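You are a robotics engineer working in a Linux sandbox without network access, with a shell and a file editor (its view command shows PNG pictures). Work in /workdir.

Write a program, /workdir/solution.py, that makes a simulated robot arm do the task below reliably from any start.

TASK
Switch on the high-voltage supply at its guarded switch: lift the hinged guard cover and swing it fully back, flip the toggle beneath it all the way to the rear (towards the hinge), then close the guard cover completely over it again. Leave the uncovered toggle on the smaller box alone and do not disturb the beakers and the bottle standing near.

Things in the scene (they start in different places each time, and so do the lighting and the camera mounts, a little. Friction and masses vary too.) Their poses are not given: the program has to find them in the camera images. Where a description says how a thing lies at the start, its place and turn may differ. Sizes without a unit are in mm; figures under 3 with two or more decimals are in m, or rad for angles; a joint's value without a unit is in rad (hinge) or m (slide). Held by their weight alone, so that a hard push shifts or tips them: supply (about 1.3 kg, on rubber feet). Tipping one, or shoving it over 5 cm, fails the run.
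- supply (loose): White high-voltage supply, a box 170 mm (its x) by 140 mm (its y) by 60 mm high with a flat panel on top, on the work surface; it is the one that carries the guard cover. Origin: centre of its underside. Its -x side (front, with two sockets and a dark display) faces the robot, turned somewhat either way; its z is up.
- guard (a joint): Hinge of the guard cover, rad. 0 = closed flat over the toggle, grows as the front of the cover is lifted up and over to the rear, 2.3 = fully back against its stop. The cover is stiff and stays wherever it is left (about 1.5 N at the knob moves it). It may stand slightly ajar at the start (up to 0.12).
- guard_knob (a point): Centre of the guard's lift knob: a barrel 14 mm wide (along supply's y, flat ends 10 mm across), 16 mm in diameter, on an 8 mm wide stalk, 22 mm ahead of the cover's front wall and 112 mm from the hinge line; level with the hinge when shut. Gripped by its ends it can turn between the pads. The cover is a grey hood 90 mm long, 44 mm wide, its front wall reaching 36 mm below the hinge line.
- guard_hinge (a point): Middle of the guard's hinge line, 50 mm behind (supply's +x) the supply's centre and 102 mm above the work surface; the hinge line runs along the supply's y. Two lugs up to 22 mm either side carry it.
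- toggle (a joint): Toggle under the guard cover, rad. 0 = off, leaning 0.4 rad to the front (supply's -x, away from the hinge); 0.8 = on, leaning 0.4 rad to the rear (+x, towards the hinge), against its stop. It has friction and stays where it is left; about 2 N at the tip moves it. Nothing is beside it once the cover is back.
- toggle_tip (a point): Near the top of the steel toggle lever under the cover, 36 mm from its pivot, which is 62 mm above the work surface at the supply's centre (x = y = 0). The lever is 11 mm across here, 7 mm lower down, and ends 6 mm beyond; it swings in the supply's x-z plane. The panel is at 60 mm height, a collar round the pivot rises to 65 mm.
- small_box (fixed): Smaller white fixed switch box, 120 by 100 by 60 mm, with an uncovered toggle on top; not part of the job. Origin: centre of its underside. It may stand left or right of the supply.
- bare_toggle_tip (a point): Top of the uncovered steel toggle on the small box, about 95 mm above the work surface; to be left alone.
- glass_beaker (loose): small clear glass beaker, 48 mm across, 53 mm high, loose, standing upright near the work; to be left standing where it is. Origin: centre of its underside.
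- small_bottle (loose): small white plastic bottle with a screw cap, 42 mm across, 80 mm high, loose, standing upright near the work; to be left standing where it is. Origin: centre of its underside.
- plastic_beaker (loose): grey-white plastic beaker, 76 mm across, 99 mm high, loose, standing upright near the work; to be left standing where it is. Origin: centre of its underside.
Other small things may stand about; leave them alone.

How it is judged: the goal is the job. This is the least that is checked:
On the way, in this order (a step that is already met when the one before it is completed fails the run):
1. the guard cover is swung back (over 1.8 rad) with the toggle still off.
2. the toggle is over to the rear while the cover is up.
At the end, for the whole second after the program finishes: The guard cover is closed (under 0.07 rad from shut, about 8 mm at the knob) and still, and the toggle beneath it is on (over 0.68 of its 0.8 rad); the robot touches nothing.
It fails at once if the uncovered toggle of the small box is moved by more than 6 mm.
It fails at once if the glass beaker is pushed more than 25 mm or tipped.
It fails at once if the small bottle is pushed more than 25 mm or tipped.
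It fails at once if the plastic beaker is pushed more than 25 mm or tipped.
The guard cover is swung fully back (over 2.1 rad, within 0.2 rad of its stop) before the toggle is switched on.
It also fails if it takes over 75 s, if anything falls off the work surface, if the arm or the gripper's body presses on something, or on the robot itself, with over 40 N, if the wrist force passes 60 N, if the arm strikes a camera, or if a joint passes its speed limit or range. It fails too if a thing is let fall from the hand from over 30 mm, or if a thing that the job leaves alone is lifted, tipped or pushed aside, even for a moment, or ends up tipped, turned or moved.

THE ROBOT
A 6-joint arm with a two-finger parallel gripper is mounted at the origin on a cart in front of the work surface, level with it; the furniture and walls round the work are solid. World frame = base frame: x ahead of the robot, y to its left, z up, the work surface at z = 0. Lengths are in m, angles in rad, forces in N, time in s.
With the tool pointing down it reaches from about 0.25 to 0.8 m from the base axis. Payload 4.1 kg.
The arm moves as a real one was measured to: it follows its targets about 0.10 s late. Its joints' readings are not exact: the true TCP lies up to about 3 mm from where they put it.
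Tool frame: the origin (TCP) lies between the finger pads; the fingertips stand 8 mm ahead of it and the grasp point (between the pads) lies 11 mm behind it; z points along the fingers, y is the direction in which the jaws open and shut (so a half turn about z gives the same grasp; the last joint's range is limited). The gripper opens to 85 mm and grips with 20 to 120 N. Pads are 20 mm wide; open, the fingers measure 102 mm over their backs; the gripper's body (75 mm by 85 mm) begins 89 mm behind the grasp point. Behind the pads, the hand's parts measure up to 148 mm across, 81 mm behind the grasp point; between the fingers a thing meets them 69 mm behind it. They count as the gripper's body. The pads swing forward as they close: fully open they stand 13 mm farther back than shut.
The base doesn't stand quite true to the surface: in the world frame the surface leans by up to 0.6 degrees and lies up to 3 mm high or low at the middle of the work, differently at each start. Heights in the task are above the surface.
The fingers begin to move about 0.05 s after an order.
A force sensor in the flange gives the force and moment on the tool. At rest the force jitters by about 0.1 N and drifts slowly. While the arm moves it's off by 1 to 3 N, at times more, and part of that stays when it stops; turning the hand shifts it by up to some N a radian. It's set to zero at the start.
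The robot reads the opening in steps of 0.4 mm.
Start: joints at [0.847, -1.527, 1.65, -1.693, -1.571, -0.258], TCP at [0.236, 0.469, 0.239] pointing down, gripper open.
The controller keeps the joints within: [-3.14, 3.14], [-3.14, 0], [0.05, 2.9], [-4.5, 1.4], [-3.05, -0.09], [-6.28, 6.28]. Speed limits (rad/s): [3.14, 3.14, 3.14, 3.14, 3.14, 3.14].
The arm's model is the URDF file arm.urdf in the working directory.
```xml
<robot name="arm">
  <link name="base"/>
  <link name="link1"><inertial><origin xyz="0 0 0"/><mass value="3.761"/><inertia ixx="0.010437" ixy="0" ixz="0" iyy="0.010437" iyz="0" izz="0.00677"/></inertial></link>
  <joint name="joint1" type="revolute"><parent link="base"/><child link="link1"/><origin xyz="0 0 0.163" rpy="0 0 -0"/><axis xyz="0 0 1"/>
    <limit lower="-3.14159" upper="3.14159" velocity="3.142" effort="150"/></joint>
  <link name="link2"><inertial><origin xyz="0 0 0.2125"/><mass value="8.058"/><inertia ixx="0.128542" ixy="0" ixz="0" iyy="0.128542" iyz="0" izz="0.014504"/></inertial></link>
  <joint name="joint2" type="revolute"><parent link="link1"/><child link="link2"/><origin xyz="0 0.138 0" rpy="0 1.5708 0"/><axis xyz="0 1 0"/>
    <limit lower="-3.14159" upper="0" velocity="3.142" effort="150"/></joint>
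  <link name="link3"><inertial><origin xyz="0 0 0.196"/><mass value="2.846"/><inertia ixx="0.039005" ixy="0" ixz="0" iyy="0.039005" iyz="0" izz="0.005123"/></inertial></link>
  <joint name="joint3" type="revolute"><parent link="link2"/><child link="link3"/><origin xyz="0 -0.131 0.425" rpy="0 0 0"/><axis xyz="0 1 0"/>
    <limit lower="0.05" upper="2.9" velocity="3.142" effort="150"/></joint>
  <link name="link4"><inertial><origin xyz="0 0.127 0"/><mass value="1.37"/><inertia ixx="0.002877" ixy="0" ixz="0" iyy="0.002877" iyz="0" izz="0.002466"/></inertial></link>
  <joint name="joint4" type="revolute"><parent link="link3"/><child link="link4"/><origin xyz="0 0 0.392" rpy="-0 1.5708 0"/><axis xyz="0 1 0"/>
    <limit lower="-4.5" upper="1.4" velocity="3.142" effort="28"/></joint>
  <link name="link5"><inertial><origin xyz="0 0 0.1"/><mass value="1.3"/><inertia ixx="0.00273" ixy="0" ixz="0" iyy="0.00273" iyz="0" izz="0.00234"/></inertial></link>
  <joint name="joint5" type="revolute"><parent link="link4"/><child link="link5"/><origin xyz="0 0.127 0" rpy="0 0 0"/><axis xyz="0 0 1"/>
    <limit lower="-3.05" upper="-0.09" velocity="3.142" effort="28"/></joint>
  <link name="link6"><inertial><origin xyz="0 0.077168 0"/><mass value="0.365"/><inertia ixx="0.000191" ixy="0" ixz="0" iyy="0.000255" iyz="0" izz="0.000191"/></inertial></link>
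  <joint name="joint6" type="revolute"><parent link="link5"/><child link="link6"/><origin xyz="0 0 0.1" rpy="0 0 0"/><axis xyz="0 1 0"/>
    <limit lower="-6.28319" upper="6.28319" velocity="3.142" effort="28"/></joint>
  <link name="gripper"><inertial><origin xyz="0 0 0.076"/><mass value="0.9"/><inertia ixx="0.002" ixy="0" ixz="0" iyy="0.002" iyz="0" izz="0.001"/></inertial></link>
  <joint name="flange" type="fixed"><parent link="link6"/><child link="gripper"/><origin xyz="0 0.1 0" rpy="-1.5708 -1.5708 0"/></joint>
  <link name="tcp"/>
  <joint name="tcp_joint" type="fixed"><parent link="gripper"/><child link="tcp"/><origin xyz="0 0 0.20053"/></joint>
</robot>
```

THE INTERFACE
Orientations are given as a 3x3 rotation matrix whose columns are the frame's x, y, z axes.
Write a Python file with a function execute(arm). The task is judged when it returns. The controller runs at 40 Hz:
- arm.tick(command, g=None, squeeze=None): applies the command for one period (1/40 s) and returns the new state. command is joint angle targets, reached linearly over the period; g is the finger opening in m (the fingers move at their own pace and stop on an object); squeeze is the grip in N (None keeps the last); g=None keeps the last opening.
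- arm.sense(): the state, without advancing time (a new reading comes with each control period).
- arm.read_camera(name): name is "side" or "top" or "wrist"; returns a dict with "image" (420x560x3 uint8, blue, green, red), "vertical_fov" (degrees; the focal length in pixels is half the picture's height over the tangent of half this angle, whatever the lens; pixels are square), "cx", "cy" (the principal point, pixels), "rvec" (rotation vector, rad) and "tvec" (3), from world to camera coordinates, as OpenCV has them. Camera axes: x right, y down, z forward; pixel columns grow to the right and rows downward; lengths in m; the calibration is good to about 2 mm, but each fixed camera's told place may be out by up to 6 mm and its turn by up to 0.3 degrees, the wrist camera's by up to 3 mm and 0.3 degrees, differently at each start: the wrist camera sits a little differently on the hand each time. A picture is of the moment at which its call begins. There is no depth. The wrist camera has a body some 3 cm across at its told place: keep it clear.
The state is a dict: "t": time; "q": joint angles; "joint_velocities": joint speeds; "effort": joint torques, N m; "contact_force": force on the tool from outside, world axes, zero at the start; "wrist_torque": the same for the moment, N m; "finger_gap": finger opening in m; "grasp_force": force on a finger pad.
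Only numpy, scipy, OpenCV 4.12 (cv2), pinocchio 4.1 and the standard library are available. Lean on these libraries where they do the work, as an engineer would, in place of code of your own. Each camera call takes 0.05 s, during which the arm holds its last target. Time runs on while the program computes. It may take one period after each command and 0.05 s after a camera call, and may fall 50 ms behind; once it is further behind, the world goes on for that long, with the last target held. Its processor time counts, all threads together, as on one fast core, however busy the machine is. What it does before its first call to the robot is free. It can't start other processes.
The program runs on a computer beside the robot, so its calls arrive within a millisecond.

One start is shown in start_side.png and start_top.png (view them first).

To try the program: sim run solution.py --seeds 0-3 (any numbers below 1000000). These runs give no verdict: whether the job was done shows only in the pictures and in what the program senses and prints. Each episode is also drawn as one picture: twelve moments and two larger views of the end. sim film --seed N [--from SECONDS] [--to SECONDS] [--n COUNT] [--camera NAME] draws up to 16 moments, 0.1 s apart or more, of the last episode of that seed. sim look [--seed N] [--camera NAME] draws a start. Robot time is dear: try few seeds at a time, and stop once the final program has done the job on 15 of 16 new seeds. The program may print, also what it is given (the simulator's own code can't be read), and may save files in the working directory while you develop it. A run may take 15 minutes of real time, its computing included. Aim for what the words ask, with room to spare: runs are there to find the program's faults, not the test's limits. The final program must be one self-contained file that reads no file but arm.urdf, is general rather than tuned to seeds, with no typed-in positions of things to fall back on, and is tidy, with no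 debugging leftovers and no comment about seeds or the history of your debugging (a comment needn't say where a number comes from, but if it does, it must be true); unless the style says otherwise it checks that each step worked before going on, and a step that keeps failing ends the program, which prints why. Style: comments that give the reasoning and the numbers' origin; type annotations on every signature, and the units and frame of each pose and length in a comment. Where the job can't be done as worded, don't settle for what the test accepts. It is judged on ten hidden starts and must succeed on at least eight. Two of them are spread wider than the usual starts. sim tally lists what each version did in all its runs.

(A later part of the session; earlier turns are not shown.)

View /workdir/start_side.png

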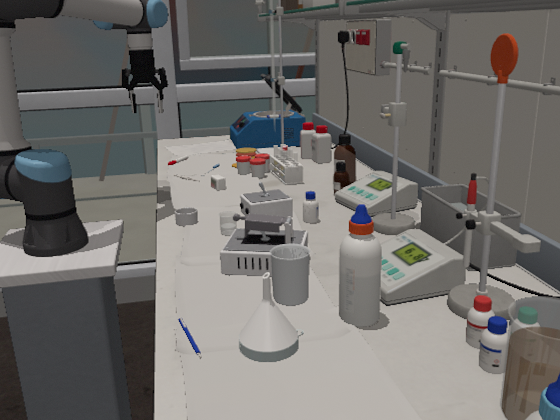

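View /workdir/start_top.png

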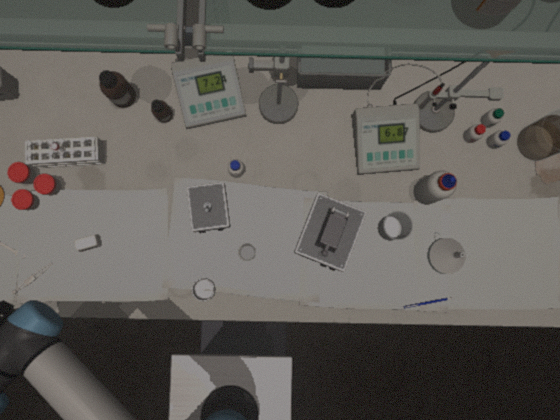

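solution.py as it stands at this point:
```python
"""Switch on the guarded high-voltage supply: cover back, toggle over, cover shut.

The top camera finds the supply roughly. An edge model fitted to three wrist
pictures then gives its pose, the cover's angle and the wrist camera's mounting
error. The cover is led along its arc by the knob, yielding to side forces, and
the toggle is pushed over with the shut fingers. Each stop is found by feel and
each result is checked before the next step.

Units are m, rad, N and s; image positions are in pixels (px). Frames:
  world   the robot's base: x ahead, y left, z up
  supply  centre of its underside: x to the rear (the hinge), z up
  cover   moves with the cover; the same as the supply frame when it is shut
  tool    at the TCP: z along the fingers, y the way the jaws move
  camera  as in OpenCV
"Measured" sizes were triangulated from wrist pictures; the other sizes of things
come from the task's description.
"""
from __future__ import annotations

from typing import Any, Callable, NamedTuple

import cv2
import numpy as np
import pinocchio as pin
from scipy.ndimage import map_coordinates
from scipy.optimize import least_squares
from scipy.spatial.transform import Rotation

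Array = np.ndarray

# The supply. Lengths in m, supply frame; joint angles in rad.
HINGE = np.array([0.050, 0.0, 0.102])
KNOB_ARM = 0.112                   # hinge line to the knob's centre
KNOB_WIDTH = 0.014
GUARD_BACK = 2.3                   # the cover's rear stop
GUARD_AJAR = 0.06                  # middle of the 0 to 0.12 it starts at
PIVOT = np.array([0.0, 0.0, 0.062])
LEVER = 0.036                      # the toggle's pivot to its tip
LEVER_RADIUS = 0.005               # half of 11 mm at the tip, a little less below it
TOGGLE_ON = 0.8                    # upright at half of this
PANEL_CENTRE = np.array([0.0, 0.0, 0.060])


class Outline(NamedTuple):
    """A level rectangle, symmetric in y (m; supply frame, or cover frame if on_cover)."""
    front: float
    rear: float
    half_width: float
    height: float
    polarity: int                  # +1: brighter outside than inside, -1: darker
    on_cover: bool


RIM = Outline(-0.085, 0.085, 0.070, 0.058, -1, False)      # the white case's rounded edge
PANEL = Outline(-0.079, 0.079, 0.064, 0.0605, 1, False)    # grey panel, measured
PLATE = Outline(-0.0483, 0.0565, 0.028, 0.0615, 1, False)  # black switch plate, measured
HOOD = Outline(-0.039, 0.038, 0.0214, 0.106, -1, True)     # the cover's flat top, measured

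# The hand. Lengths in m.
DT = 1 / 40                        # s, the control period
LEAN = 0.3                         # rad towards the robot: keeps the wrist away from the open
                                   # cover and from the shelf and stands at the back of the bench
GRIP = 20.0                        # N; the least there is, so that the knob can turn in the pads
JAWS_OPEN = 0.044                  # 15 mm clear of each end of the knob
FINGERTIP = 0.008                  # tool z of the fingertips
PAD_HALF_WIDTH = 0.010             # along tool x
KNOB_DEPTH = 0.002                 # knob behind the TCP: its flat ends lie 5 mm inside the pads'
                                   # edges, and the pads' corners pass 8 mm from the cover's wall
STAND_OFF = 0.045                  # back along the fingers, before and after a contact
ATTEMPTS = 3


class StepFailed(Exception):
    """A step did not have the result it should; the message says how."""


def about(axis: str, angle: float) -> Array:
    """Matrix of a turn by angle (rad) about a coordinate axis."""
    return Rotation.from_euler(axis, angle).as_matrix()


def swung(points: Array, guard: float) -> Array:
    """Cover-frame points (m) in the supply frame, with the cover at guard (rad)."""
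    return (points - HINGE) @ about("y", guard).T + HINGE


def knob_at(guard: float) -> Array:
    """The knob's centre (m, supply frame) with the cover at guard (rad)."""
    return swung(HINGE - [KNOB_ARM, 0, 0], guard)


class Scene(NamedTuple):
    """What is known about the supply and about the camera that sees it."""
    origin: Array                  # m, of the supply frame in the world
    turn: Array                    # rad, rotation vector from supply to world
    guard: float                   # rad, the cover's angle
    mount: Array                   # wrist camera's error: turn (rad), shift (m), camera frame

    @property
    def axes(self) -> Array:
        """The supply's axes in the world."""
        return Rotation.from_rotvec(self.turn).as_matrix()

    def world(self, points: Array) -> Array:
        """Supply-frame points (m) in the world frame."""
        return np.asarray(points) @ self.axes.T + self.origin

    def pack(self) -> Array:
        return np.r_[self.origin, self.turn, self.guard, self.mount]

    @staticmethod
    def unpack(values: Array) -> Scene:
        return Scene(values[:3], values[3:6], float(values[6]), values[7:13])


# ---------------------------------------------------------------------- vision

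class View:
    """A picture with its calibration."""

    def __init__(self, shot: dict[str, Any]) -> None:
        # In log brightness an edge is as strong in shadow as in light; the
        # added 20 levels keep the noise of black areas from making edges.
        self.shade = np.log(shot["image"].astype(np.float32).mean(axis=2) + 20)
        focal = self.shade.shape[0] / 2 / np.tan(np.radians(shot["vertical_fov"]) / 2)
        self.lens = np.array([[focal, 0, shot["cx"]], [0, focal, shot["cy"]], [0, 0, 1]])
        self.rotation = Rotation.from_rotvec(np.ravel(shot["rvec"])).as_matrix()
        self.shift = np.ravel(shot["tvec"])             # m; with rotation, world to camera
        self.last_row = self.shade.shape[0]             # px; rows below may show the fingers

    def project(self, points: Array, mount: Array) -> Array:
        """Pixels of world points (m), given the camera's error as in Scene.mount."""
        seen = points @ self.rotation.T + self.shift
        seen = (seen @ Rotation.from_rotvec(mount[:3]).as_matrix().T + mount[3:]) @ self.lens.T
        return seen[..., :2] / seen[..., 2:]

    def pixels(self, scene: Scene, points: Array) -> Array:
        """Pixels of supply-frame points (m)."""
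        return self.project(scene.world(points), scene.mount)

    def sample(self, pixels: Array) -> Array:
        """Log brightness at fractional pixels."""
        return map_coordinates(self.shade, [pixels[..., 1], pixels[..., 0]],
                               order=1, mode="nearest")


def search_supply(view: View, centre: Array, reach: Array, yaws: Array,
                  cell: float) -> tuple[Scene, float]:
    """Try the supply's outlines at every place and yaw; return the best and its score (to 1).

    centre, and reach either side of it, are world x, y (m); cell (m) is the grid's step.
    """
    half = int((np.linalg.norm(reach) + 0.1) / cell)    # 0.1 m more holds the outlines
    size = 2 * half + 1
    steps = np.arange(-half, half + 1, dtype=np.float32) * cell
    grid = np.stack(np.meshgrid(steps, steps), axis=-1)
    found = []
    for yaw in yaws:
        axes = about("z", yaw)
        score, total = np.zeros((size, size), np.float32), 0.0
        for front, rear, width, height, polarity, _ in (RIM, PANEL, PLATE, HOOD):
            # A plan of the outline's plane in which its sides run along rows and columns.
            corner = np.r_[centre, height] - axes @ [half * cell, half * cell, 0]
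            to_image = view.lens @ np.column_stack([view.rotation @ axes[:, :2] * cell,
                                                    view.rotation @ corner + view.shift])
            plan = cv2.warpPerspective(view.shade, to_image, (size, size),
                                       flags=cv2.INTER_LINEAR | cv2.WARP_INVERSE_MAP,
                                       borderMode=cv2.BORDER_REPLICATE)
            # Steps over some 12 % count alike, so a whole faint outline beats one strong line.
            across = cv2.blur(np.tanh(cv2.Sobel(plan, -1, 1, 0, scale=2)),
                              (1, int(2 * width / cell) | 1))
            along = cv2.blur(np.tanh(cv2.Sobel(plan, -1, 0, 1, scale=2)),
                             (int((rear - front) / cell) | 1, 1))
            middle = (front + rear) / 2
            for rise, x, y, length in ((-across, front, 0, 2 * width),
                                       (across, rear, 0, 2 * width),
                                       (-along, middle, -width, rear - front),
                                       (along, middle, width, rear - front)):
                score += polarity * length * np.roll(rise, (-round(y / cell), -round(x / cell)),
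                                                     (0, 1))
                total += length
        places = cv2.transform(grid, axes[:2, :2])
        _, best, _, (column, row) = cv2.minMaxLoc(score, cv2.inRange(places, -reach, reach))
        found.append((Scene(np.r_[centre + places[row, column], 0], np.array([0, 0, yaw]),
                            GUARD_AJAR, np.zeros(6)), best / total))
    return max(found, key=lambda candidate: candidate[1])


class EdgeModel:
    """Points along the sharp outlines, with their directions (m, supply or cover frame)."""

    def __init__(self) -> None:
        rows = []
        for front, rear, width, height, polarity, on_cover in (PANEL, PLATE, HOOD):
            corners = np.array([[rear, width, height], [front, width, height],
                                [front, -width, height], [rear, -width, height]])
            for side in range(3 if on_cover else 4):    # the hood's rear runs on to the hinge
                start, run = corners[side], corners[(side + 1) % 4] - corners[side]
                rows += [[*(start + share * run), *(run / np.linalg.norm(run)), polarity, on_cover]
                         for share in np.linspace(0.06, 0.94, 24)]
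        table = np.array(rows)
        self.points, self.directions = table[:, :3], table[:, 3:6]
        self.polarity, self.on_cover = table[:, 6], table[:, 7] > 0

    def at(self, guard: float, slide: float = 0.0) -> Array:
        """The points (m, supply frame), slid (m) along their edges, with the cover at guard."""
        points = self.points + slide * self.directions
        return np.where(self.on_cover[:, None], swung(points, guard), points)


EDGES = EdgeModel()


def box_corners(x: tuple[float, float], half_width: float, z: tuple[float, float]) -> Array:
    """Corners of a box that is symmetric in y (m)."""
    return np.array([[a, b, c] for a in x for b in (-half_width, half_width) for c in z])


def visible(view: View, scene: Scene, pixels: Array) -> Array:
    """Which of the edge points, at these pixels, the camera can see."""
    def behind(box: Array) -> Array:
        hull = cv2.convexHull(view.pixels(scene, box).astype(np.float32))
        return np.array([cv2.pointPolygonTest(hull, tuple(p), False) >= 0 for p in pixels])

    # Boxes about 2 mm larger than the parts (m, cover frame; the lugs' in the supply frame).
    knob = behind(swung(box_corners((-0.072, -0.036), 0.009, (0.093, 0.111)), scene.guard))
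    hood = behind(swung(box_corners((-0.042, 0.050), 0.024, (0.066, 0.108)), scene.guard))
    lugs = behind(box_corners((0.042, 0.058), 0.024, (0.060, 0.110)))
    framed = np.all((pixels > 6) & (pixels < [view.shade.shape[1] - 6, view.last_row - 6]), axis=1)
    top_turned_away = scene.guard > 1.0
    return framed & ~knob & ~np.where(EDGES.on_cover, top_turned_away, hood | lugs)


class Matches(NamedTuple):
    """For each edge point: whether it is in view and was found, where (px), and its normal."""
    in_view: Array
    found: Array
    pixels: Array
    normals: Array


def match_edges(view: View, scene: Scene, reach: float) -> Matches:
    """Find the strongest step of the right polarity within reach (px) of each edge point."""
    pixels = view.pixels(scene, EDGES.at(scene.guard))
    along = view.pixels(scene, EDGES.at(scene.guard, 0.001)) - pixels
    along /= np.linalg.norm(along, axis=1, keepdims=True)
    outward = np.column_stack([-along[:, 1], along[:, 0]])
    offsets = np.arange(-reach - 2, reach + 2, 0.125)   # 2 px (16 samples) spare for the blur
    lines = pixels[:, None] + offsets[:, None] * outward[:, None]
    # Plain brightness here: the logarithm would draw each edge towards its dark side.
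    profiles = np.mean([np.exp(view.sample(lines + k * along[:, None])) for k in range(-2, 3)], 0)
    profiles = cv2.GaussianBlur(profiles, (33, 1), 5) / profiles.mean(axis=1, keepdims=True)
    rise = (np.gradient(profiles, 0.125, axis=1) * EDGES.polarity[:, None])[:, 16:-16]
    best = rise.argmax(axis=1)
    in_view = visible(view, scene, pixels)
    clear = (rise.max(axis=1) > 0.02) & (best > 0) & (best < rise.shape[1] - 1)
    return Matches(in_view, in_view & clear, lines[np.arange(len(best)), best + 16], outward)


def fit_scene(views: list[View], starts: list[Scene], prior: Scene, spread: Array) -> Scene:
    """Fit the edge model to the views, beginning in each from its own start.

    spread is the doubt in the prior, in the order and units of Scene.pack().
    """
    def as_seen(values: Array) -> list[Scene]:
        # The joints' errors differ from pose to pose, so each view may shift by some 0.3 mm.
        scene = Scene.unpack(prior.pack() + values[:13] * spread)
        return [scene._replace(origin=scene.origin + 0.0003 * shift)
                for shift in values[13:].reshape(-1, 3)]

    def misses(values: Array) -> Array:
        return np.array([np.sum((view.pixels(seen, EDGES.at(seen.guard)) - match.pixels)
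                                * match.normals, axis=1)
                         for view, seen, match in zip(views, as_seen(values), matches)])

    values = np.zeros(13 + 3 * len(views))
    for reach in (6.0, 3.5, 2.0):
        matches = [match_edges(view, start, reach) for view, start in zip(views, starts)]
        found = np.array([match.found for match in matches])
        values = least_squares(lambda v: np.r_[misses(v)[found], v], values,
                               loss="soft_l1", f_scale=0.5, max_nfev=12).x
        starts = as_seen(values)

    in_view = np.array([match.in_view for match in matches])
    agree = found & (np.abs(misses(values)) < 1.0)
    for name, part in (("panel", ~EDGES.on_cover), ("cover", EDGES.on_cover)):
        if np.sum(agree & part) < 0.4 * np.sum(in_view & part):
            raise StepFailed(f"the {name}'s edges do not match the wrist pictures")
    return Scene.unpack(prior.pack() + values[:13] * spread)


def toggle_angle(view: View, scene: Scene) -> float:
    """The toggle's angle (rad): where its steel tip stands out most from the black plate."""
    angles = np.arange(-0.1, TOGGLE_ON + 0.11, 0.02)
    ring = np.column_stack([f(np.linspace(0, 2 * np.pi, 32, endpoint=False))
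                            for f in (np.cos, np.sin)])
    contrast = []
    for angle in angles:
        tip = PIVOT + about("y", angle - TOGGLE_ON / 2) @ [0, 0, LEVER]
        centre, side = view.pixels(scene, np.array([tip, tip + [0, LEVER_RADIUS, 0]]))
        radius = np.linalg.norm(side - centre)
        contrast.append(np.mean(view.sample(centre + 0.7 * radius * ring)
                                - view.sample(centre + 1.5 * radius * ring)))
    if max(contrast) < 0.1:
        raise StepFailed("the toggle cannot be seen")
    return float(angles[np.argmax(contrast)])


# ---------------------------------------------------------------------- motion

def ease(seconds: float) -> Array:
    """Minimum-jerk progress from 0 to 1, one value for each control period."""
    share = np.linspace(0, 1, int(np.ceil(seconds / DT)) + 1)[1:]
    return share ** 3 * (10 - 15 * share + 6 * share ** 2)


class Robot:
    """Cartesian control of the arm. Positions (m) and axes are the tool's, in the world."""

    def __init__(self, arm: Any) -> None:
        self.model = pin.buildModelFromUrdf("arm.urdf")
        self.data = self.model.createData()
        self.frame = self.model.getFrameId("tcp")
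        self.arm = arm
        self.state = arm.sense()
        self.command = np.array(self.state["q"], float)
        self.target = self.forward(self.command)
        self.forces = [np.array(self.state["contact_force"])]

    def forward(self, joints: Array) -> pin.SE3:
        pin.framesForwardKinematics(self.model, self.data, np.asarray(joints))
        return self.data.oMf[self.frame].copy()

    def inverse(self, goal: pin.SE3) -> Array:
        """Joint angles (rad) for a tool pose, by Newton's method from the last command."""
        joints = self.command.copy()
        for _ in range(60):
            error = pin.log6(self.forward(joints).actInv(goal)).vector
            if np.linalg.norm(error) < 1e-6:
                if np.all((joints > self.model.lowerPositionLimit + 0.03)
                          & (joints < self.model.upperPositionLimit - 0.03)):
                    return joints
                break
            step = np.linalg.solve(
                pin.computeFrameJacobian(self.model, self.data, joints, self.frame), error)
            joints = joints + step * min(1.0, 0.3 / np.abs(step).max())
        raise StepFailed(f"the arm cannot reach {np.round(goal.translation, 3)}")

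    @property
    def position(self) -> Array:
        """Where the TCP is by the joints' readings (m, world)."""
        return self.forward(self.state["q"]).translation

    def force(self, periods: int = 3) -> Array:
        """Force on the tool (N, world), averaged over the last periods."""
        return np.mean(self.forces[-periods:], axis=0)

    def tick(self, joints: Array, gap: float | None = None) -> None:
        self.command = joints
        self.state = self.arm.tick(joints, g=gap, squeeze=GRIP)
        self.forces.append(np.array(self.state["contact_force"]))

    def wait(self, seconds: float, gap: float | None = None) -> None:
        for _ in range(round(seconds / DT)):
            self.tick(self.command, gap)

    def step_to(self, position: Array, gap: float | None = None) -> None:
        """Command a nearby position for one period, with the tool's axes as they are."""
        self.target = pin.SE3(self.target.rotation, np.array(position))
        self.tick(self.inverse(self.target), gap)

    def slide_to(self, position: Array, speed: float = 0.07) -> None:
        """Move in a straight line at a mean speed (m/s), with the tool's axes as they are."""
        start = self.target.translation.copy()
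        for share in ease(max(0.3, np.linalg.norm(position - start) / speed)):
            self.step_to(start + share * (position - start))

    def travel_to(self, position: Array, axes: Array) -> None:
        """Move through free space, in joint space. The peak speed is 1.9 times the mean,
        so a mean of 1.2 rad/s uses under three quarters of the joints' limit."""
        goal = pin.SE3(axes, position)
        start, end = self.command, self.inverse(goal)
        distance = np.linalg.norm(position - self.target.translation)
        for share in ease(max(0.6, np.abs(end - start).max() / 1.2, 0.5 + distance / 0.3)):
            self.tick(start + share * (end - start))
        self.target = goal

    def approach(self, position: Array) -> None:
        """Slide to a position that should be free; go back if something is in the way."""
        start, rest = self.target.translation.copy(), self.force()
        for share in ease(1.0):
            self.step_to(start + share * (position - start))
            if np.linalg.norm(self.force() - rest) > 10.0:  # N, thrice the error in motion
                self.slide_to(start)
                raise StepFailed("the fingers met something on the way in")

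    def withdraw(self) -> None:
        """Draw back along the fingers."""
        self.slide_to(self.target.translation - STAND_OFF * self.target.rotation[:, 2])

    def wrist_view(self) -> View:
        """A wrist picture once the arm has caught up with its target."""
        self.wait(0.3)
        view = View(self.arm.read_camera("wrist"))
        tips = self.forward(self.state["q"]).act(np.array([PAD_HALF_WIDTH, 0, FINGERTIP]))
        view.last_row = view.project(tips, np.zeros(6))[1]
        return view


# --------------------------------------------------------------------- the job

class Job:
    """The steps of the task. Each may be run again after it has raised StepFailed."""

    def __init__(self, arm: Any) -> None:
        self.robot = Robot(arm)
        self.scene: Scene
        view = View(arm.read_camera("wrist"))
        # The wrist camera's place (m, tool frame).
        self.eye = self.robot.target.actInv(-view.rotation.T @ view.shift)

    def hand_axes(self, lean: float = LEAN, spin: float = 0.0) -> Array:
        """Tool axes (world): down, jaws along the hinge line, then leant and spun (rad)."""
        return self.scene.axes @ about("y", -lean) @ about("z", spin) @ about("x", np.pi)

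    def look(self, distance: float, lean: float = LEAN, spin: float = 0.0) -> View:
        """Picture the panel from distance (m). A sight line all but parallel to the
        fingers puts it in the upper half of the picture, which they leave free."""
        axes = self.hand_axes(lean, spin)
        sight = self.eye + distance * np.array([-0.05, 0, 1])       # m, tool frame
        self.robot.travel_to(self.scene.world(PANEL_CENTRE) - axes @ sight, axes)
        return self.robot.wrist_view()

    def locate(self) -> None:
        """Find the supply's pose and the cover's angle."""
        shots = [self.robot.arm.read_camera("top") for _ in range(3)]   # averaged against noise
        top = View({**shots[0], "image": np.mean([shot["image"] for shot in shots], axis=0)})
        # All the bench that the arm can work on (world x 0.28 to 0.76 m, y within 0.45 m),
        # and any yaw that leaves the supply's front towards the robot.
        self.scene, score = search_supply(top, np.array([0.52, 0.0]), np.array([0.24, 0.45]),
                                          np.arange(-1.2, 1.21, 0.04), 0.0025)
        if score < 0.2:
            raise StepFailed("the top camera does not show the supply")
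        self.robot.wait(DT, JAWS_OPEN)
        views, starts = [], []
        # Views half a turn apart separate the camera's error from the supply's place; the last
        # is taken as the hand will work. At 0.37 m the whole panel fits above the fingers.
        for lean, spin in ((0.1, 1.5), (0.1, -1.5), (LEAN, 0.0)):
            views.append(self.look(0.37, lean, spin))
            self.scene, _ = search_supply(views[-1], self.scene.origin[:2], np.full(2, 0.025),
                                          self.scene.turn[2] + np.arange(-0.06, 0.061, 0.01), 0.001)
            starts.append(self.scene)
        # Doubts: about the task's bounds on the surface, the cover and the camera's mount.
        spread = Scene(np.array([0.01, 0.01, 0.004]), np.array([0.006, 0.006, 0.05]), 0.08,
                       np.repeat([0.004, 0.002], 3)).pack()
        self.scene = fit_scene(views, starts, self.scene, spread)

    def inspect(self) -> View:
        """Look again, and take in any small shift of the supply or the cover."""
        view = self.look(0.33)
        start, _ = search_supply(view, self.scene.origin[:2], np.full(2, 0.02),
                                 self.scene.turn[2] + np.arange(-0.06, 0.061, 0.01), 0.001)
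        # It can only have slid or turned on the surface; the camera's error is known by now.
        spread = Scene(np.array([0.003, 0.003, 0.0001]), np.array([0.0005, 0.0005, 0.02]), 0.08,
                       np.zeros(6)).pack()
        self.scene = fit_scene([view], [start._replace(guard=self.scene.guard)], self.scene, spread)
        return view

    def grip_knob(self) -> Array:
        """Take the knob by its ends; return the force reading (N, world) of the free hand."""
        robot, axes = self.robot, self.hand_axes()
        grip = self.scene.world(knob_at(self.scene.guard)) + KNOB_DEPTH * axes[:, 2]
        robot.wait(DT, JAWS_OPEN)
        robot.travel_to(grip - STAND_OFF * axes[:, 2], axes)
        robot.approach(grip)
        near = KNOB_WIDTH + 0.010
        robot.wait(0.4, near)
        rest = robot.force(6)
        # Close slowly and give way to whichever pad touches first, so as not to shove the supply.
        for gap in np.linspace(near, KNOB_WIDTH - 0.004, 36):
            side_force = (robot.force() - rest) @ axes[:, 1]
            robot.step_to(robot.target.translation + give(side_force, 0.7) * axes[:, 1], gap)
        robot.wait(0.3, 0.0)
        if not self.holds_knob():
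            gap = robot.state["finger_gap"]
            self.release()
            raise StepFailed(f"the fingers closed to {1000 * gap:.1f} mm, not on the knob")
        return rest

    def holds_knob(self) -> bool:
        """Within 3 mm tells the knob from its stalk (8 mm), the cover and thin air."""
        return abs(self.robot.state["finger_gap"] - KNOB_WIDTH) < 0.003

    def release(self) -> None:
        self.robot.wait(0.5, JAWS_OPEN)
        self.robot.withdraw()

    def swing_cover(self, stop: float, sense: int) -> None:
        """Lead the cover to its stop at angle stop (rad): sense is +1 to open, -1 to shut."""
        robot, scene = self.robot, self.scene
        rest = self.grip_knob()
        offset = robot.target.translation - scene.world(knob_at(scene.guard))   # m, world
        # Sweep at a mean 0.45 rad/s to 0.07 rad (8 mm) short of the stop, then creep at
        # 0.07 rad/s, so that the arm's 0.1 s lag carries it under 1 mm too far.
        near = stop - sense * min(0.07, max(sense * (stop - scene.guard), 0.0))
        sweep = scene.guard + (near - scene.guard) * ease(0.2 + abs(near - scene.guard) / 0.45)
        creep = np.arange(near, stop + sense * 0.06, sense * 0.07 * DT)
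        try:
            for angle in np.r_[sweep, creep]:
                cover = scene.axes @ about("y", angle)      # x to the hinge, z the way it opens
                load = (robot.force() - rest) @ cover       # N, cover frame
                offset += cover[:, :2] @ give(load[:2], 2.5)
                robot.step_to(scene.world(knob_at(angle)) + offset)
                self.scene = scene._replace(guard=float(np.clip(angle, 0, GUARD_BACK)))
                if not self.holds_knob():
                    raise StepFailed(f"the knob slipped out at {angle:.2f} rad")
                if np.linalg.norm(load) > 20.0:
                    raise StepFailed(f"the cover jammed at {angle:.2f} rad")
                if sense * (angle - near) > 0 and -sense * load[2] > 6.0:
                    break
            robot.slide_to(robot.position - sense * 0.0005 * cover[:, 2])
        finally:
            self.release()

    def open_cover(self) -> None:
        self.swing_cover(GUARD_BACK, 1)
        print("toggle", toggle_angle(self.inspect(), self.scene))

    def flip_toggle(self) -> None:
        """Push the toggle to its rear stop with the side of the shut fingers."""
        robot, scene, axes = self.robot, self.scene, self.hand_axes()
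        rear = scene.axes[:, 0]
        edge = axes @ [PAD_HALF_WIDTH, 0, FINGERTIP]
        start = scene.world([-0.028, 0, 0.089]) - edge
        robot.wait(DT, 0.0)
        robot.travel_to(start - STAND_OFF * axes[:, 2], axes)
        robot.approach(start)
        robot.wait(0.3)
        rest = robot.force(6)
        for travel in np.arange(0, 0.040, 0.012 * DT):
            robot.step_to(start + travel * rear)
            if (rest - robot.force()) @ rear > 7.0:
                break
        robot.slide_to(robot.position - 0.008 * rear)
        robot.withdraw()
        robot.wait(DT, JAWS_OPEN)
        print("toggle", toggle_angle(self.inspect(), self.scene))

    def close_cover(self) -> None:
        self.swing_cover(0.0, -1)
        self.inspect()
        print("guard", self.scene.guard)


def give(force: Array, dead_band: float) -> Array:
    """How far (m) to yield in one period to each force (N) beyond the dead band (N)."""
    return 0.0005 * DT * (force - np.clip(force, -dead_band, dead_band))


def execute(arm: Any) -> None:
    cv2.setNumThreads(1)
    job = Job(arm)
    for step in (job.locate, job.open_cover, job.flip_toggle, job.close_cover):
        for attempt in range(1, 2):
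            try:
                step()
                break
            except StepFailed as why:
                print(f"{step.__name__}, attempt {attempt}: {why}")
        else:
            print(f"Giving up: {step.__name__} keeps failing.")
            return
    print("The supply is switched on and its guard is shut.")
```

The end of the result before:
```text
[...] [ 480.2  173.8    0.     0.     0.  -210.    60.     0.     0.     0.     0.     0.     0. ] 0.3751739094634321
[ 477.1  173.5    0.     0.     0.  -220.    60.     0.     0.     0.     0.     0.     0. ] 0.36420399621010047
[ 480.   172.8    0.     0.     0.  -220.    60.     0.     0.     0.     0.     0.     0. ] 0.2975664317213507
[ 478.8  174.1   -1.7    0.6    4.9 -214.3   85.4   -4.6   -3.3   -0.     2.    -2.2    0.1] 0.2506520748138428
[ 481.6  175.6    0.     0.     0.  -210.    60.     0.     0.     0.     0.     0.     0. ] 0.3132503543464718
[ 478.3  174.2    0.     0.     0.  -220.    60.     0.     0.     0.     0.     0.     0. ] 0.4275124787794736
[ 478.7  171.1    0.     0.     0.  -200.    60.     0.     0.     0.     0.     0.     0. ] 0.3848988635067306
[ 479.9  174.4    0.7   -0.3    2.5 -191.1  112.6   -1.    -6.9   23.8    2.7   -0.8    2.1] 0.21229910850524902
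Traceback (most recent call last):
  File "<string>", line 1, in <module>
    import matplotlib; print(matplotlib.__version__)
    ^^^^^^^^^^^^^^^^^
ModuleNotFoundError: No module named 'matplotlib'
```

```bash
cd /workdir; python3 - <<'E'
s=open('solution.py').read()
s=s.replace('''        values = least_squares(lambda v: np.r_[misses(v)[found], v], values,
                               loss="soft_l1", f_scale=0.5, max_nfev=12).x
''','''        # The arctangent caps the pull of edges over a pixel out (shadows), but not the prior's.
        values = least_squares(lambda v: np.r_[np.arctan(misses(v)[found]), v], values,
                               max_nfev=12).x
''')
s=s.replace('''    def look(self, distance: float, lean: float = LEAN, spin: float = 0.0) -> View:
        """Picture the panel from distance (m). A sight line all but parallel to the
        fingers puts it in the upper half of the picture, which they leave free."""''','''    def look(self, distance: float, lean: float = LEAN, spin: float = 0.0,
             behind: float = 0.0) -> View:
        """Picture the panel from distance (m), aiming behind (m, supply x) its centre.

        A sight line all but parallel to the fingers puts it in the upper half of the
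        picture, which they leave free.
        """''')
s=s.replace("self.scene.world(PANEL_CENTRE) - axes","self.scene.world(PANEL_CENTRE + [behind, 0, 0]) - axes")
s=s.replace('''        # Views half a turn apart separate the camera's error from the supply's place; the last
        # is taken as the hand will work. At 0.37 m the whole panel fits above the fingers.
        for lean, spin in ((0.1, 1.5), (0.1, -1.5), (LEAN, 0.0)):
            views.append(self.look(0.37, lean, spin))''','''        # Two views apart along the supply separate its yaw from the camera's roll, one turned
        # right round separates its place from the camera's offset, and the last is taken as
        # the hand will work. At 0.37 m the whole panel fits above the fingers.
        for lean, spin, behind in ((LEAN, 1.5, -0.04), (LEAN, 1.5, 0.10), (0.1, -1.5, 0.0),
                                   (LEAN, 0.0, 0.0)):
            views.append(self.look(0.37, lean, spin, behind))''')
s=s.replace('''    values = np.zeros(13 + 3 * len(views))
    for reach in (6.0, 3.5, 2.0):''','''    values = np.zeros(13 + 3 * len(views))
    for reach, cap in ((6.0, 6.0), (4.0, 1.0), (2.0, 0.6)):         # px''')
s=s.replace('''caps the pull of edges over a pixel out (shadows), but not the prior's.
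        values = least_squares(lambda v: np.r_[np.arctan(misses(v)[found]), v], values,
                               max_nfev=12).x''','''caps the pull of false edges, such as shadows', but not the prior's.
        values = least_squares(lambda v: np.r_[cap * np.arctan(misses(v)[found] / cap), v],
                               values, max_nfev=12).x''')
open('solution.py','w').write(s)
E
cat > show.py <<'E'
import solution as S, pickle, numpy as np, cv2, sys, pinocchio as pin
m=pin.buildModelFromUrdf('arm.urdf'); d=m.createData(); f=m.getFrameId('tcp')
def fk(q): pin.framesForwardKinematics(m,d,np.array(q)); return d.oMf[f].copy()
def plot(log,ev,fits,Wd=1680,H=420):
    sc=S.Scene.unpack(fits[0][1]); t=np.array([l[0]['t'] for l in log]); F=np.array([l[0]['contact_force'] for l in log])@sc.axes
    t0=[e[0] for e in ev if e[1]=='grip_knob'][0]; F=F-F[np.searchsorted(t,t0+2.4)]
    I=np.full((H,Wd,3),255,'u1'); X=lambda a:((a-t0)/(t[-1]-t0)*Wd); Y=lambda a:H/2-a*H/30
    for k in range(-14,15,2): cv2.line(I,(0,int(Y(k))),(Wd,int(Y(k))),(225,)*3); cv2.putText(I,str(k),(0,int(Y(k))),0,.35,(0,0,0))
    for k in range(int(t0)+1,int(t[-1])+1,2): cv2.putText(I,str(k),(int(X(k)),H-3),0,.4,(0,0,0))
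    for e in ev:
        if e[1]!='search': cv2.line(I,(int(X(e[0])),0),(int(X(e[0])),H),(180,)*3); cv2.putText(I,e[1],(int(X(e[0])),12+12*(e[1][0]=='/')),0,.4,(0,0,0))
    for y,c in zip([*F.T,np.array([l[0]['grasp_force'] for l in log])/2],[(0,0,255),(0,160,0),(255,0,0),(150,150,150)]): cv2.polylines(I,[np.c_[X(t),Y(y)].astype('i4')],False,c,1,cv2.LINE_AA)
    return I
def overlay(c,sc):
    v=S.View(c); v.last_row=240; M=S.match_edges(v,sc,2.); I=c['image'].copy(); u=v.pixels(sc,S.EDGES.at(sc.guard))
    for p,a,b in zip(u,M.in_view,M.found):
        if a: I[int(round(p[1])),int(round(p[0]))]=(0,255,0) if b else (0,0,255)
    return I,v
if __name__=='__main__':
    log,shots,ev,fits=pickle.load(open(sys.argv[1],'rb')); ims=[]
    for i,(n,t,c) in enumerate(shots):
        if n=='wrist' and i:
            sc=S.Scene.unpack(([p for k,p in fits if k>=i]+[fits[-1][1]])[0]); I,v=overlay(c,sc); x=int(np.clip(v.pixels(sc,S.PANEL_CENTRE)[0],140,420))
            ims.append(cv2.resize(I[:250,x-140:x+140],None,fx=1.5,fy=1.5))
    ims=(ims+[ims[0]*0]*8)[:8]
    cv2.imwrite('m.png',np.vstack([np.hstack(ims[:4]),np.hstack(ims[4:]),plot(log,ev,fits,H=600)]))
E
sim run dev.py --seeds 0-0; python3 show.py $(ls -t d/r_*|head -1)
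```

View /workdir/m.png

```text
seed 0: ran (44.39 s, 1.49 s of it while the program computed)
  peaks (forces smoothed over 0.04 s; joint_speed as a share of its limit): {'wrist_N': 19.03, 'joint_speed': 0.71}
  printed:
    9.3 fit [ 561.8  198.3    0.3    8.6   -6.3 -254.9   21.5   -6.    -5.7   10.1    2.7    0.3   -1.7]
    22.7 fit [ 561.4  198.1    0.3    8.6   -6.3 -255.  2300.    -6.    -5.7   10.1    2.7    0.3   -1.7]
      toggle seen 0.04
    toggle 0.04000000000000001
    30.0 fit [ 562.2  197.9    0.3    8.6   -6.2 -256.5 2300.    -6.    -5.7   10.1    2.7    0.3   -1.7]
      toggle seen 0.82
    toggle 0.8200000000000002
    42.9 fit [ 562.   197.7    0.3    8.6   -6.2 -258.7   24.6   -6.    -5.7   10.1    2.7    0.3   -1.7]
    guard 0.024630308904170707
    The supply is switched on and its guard is shut.
    scores [0.68, 0.55, 0.53, 0.51, 0.62, 0.54, 0.52, 0.66]
    d/r_0798861.pkl
seed 0 drawn, picture: /workdir/pics/film_3_0.png
1 run
```

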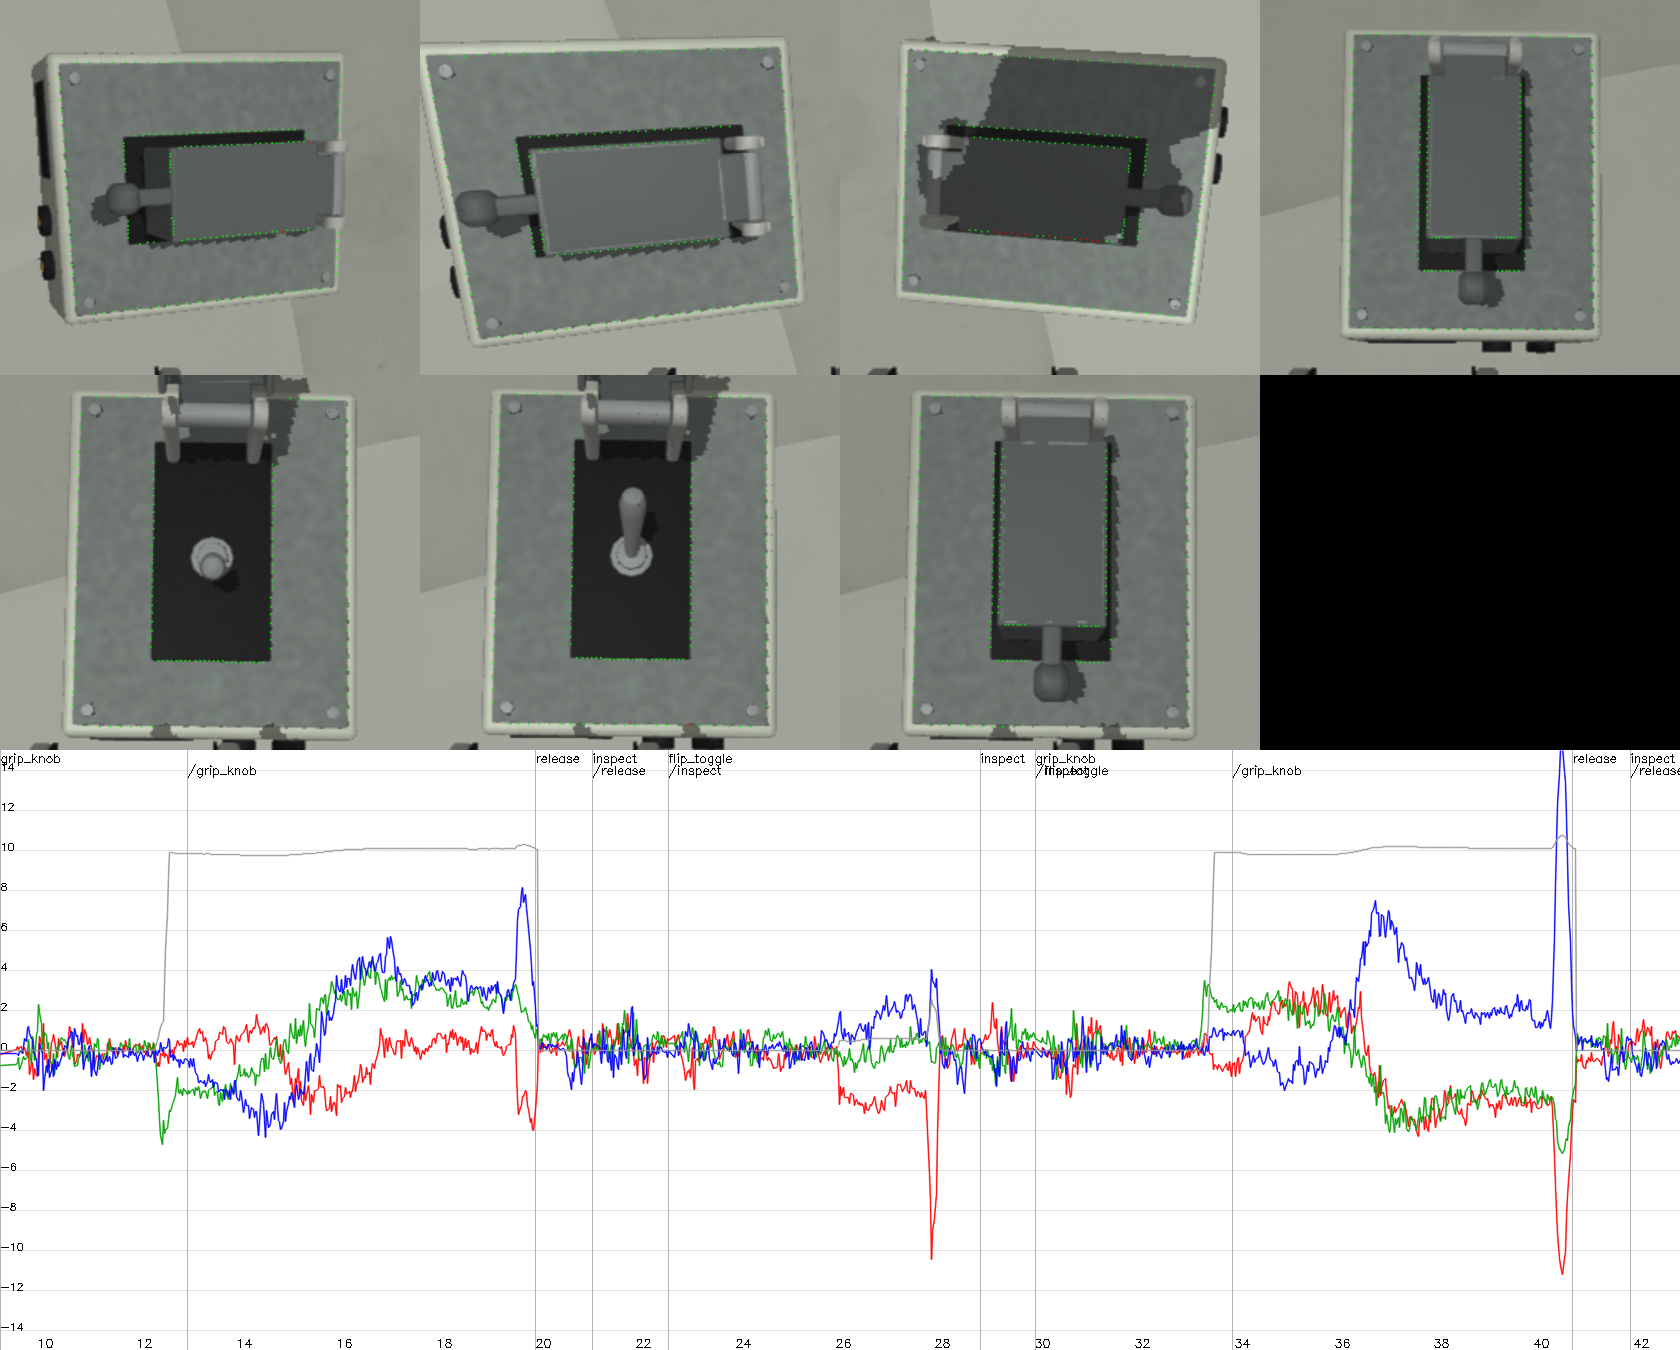

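```bash
cd /workdir; cat > an.py <<'E'
from show import *
np.set_printoptions(precision=2,suppress=True,linewidth=200)
log,shots,ev,fits=pickle.load(open(sys.argv[1],'rb')); sc=S.Scene.unpack(fits[0][1]); t=np.array([l[0]['t'] for l in log])
F0=log[np.searchsorted(t,11.7)][0]['contact_force']
for a,b,k in ((12.2,13,4),(19.2,20.2,3),(27.5,28.1,2),(40,41,2)):
  for i in range(np.searchsorted(t,a),np.searchsorted(t,b),k):
    st,c=log[i]; L=lambda q:(fk(q).act(np.array([0,0,-.002]) if a!=27.5 else np.array([.01,0,.008]))-sc.origin)@sc.axes*1000
    p=L(st['q']); print('%.2f'%t[i],p,L(c),'%.3f'%np.arctan2(p[2]-102,50-p[0]),(st['contact_force']-F0)@sc.axes,st['finger_gap'])
  print()
I=[c['image'] for n,t,c in shots if n=='wrist']
cv2.imwrite('m.png',np.hstack([cv2.resize(I[k][100:240,170:310],None,fx=6,fy=6,interpolation=cv2.INTER_CUBIC) for k in (4,-1)])*1.6)
E
python3 an.py d/r_0798861.pkl
```

View /workdir/pics/film_3_0.png

View /workdir/m.png

```text
12.21 [-61.98   0.04 104.43] [-61.97  -0.   104.41] 0.022 [-0.22 -0.13 -0.03] 0.019
12.31 [-61.96  -0.04 104.4 ] [-61.97  -0.   104.41] 0.021 [-0.05 -0.09 -0.16] 0.0171
12.41 [-61.96  -0.08 104.41] [-61.97  -0.   104.41] 0.022 [-0.71 -1.9  -0.28] 0.01558
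12.51 [-61.94  -0.49 104.29] [-61.97  -0.08 104.41] 0.020 [-0.17 -4.91 -0.08] 0.014060000000000001
12.61 [-61.98  -0.56 104.25] [-61.97  -0.26 104.41] 0.020 [-0.24 -4.07  0.15] 0.012920000000000001
12.71 [-62.01  -0.66 104.24] [-61.97  -0.42 104.41] 0.020 [ 0.12 -2.88 -0.27] 0.01216
12.81 [-61.98  -0.7  104.28] [-61.97  -0.42 104.41] 0.020 [ 0.58 -1.55 -0.62] 0.01216
12.91 [-61.97  -0.72 104.31] [-61.97  -0.42 104.41] 0.021 [ 0.38 -2.45 -0.71] 0.01216

19.21 [125.05   0.5  187.26] [125.44   0.1  186.33] 2.293 [0.52 2.6  2.79] 0.01216
19.28 [125.48   0.51 186.85] [125.88   0.1  185.94] 2.298 [0.16 2.56 2.76] 0.01216
19.36 [125.97   0.48 186.53] [126.31   0.11 185.54] 2.303 [-0.15  1.85  1.78] 0.01216
19.43 [126.38   0.49 186.12] [126.74   0.11 185.14] 2.308 [0.35 2.63 2.94] 0.01216
19.51 [126.83   0.53 185.77] [127.17   0.11 184.74] 2.313 [0.89 2.32 2.98] 0.01216
19.58 [127.27   0.52 185.34] [127.6    0.11 184.34] 2.318 [0.87 3.12 3.56] 0.01216
19.66 [127.65   0.52 185.06] [128.04   0.12 183.95] 2.323 [-3.1   2.54  7.  ] 0.01216
19.73 [128.12   0.53 184.91] [128.16   0.14 183.87] 2.326 [-2.21  1.78  8.08] 0.01216
19.81 [128.29   0.53 184.86] [127.93   0.27 184.36] 2.328 [-2.02  1.71  7.03] 0.01216
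19.88 [127.95   0.64 185.04] [127.6    0.46 185.05] 2.325 [-3.5   1.23  4.94] 0.01216
19.96 [127.49   0.7  185.29] [127.45   0.55 185.37] 2.320 [-3.91  0.71  3.37] 0.01216
20.03 [127.33   0.73 185.42] [127.45   0.55 185.38] 2.318 [-1.45  0.82  1.25] 0.01216
20.11 [127.4    0.59 185.4 ] [127.45   0.55 185.38] 2.319 [0.68 0.12 0.22] 0.02204
20.18 [127.42   0.56 185.39] [127.45   0.55 185.38] 2.319 [0.27 0.47 0.13] 0.03306

27.51 [ 2.46 -0.15 89.17] [ 3.49 -0.28 88.99] -0.264 [-1.44  1.    2.77] -0.0
27.56 [ 3.04 -0.14 89.14] [ 4.09 -0.28 88.99] -0.267 [-1.82  0.09  2.02] -0.0
27.61 [ 3.64 -0.15 89.12] [ 4.69 -0.28 88.99] -0.271 [-2.08  0.35  2.  ] -0.0
27.66 [ 4.21 -0.13 89.13] [ 5.29 -0.28 88.99] -0.274 [-1.99  0.64  1.44] -0.0
27.71 [ 4.79 -0.14 89.1 ] [ 5.89 -0.28 88.99] -0.278 [-2.28  0.34  1.54] -0.0
27.76 [ 5.37 -0.16 89.02] [ 6.49 -0.28 88.99] -0.283 [-2.15  0.42  0.71] -0.0
27.81 [ 5.91 -0.16 88.97] [ 7.09 -0.28 88.99] -0.287 [-1.92  0.22  0.92] -0.0
27.86 [ 6.47 -0.17 88.92] [ 7.69 -0.28 88.99] -0.292 [-3.97  0.13  0.87] -0.0
27.91 [ 6.86 -0.12 88.8 ] [ 8.29 -0.28 88.99] -0.297 [-7.4  -0.31  2.76] -0.0
27.96 [ 7.26 -0.11 88.73] [ 8.55 -0.28 88.99] -0.301 [-8.94 -0.74  3.44] -0.0
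28.01 [ 7.68 -0.06 88.74] [ 7.61 -0.26 88.97] -0.304 [-7.67 -0.77  3.09] -0.0
28.06 [ 7.41 -0.02 88.79] [ 5.29 -0.22 88.91] -0.301 [-4.07 -0.    2.42] -0.0

40.01 [-63.37  -0.69 104.98] [-63.31  -0.49 104.36] 0.026 [-2.49 -2.53  1.43] 0.01216
40.06 [-63.39  -0.72 104.6 ] [-63.32  -0.49 103.97] 0.023 [-2.73 -2.35  1.11] 0.01216
40.11 [-63.38  -0.69 104.23] [-63.32  -0.49 103.58] 0.020 [-2.81 -2.66  1.39] 0.01216
40.16 [-63.44  -0.68 103.81] [-63.34  -0.5  103.19] 0.016 [-2.78 -2.62  1.34] 0.01216
40.21 [-63.42  -0.69 103.41] [-63.34  -0.5  102.79] 0.012 [-2.38 -2.62  1.49] 0.01216
40.26 [-63.43  -0.69 103.02] [-63.34  -0.5  102.4 ] 0.009 [-2.47 -2.89  1.79] 0.01216
40.31 [-63.47  -0.71 102.59] [-63.34  -0.5  102.01] 0.005 [-2.6  -2.68  1.29] 0.01216
40.36 [-63.43  -0.73 102.2 ] [-63.34  -0.5  101.62] 0.002 [-2.39 -2.47  1.58] 0.01216
40.41 [-63.42  -0.67 101.9 ] [-63.34  -0.51 101.23] -0.001 [-5.23 -2.95  5.67] 0.01216
40.46 [-63.38  -0.61 101.68] [-63.37  -0.51 100.83] -0.003 [-7.91 -3.69 10.24] 0.01216
40.51 [-63.31  -0.6  101.53] [-63.42  -0.52 100.64] -0.004 [-10.3   -5.12  13.8 ] 0.01216
40.56 [-63.35  -0.54 101.39] [-63.41  -0.53 100.79] -0.005 [-10.91  -5.3   15.65] 0.01216
40.61 [-63.3   -0.6  101.45] [-63.39  -0.55 101.15] -0.005 [-10.34  -5.13  13.88] 0.01216
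40.66 [-63.36  -0.62 101.56] [-63.36  -0.58 101.61] -0.004 [-8.2  -4.6  11.59] 0.01216
40.71 [-63.37  -0.71 101.77] [-63.34  -0.6  101.97] -0.002 [-6.46 -4.    7.32] 0.01216
40.76 [-63.39  -0.77 101.93] [-63.33  -0.61 102.11] -0.001 [-3.81 -2.8   3.34] 0.01216
40.81 [-63.44  -0.77 102.  ] [-63.33  -0.61 102.12] -0.000 [-2.37 -2.17  1.18] 0.01216
40.86 [-63.4   -0.79 102.07] [-63.33  -0.61 102.12] 0.001 [-0.23  0.16 -0.03] 0.014440000000000001
40.91 [-63.34  -0.62 102.11] [-63.33  -0.61 102.12] 0.001 [-0.37  0.27  0.23] 0.02204
40.96 [-63.33  -0.6  102.14] [-63.33  -0.61 102.12] 0.001 [-0.13  0.24  0.67] 0.02926

[ WARN:0@0.576] global loadsave.cpp:1063 imwrite_ Unsupported depth image for selected encoder is fallbacked to CV_8U.
```

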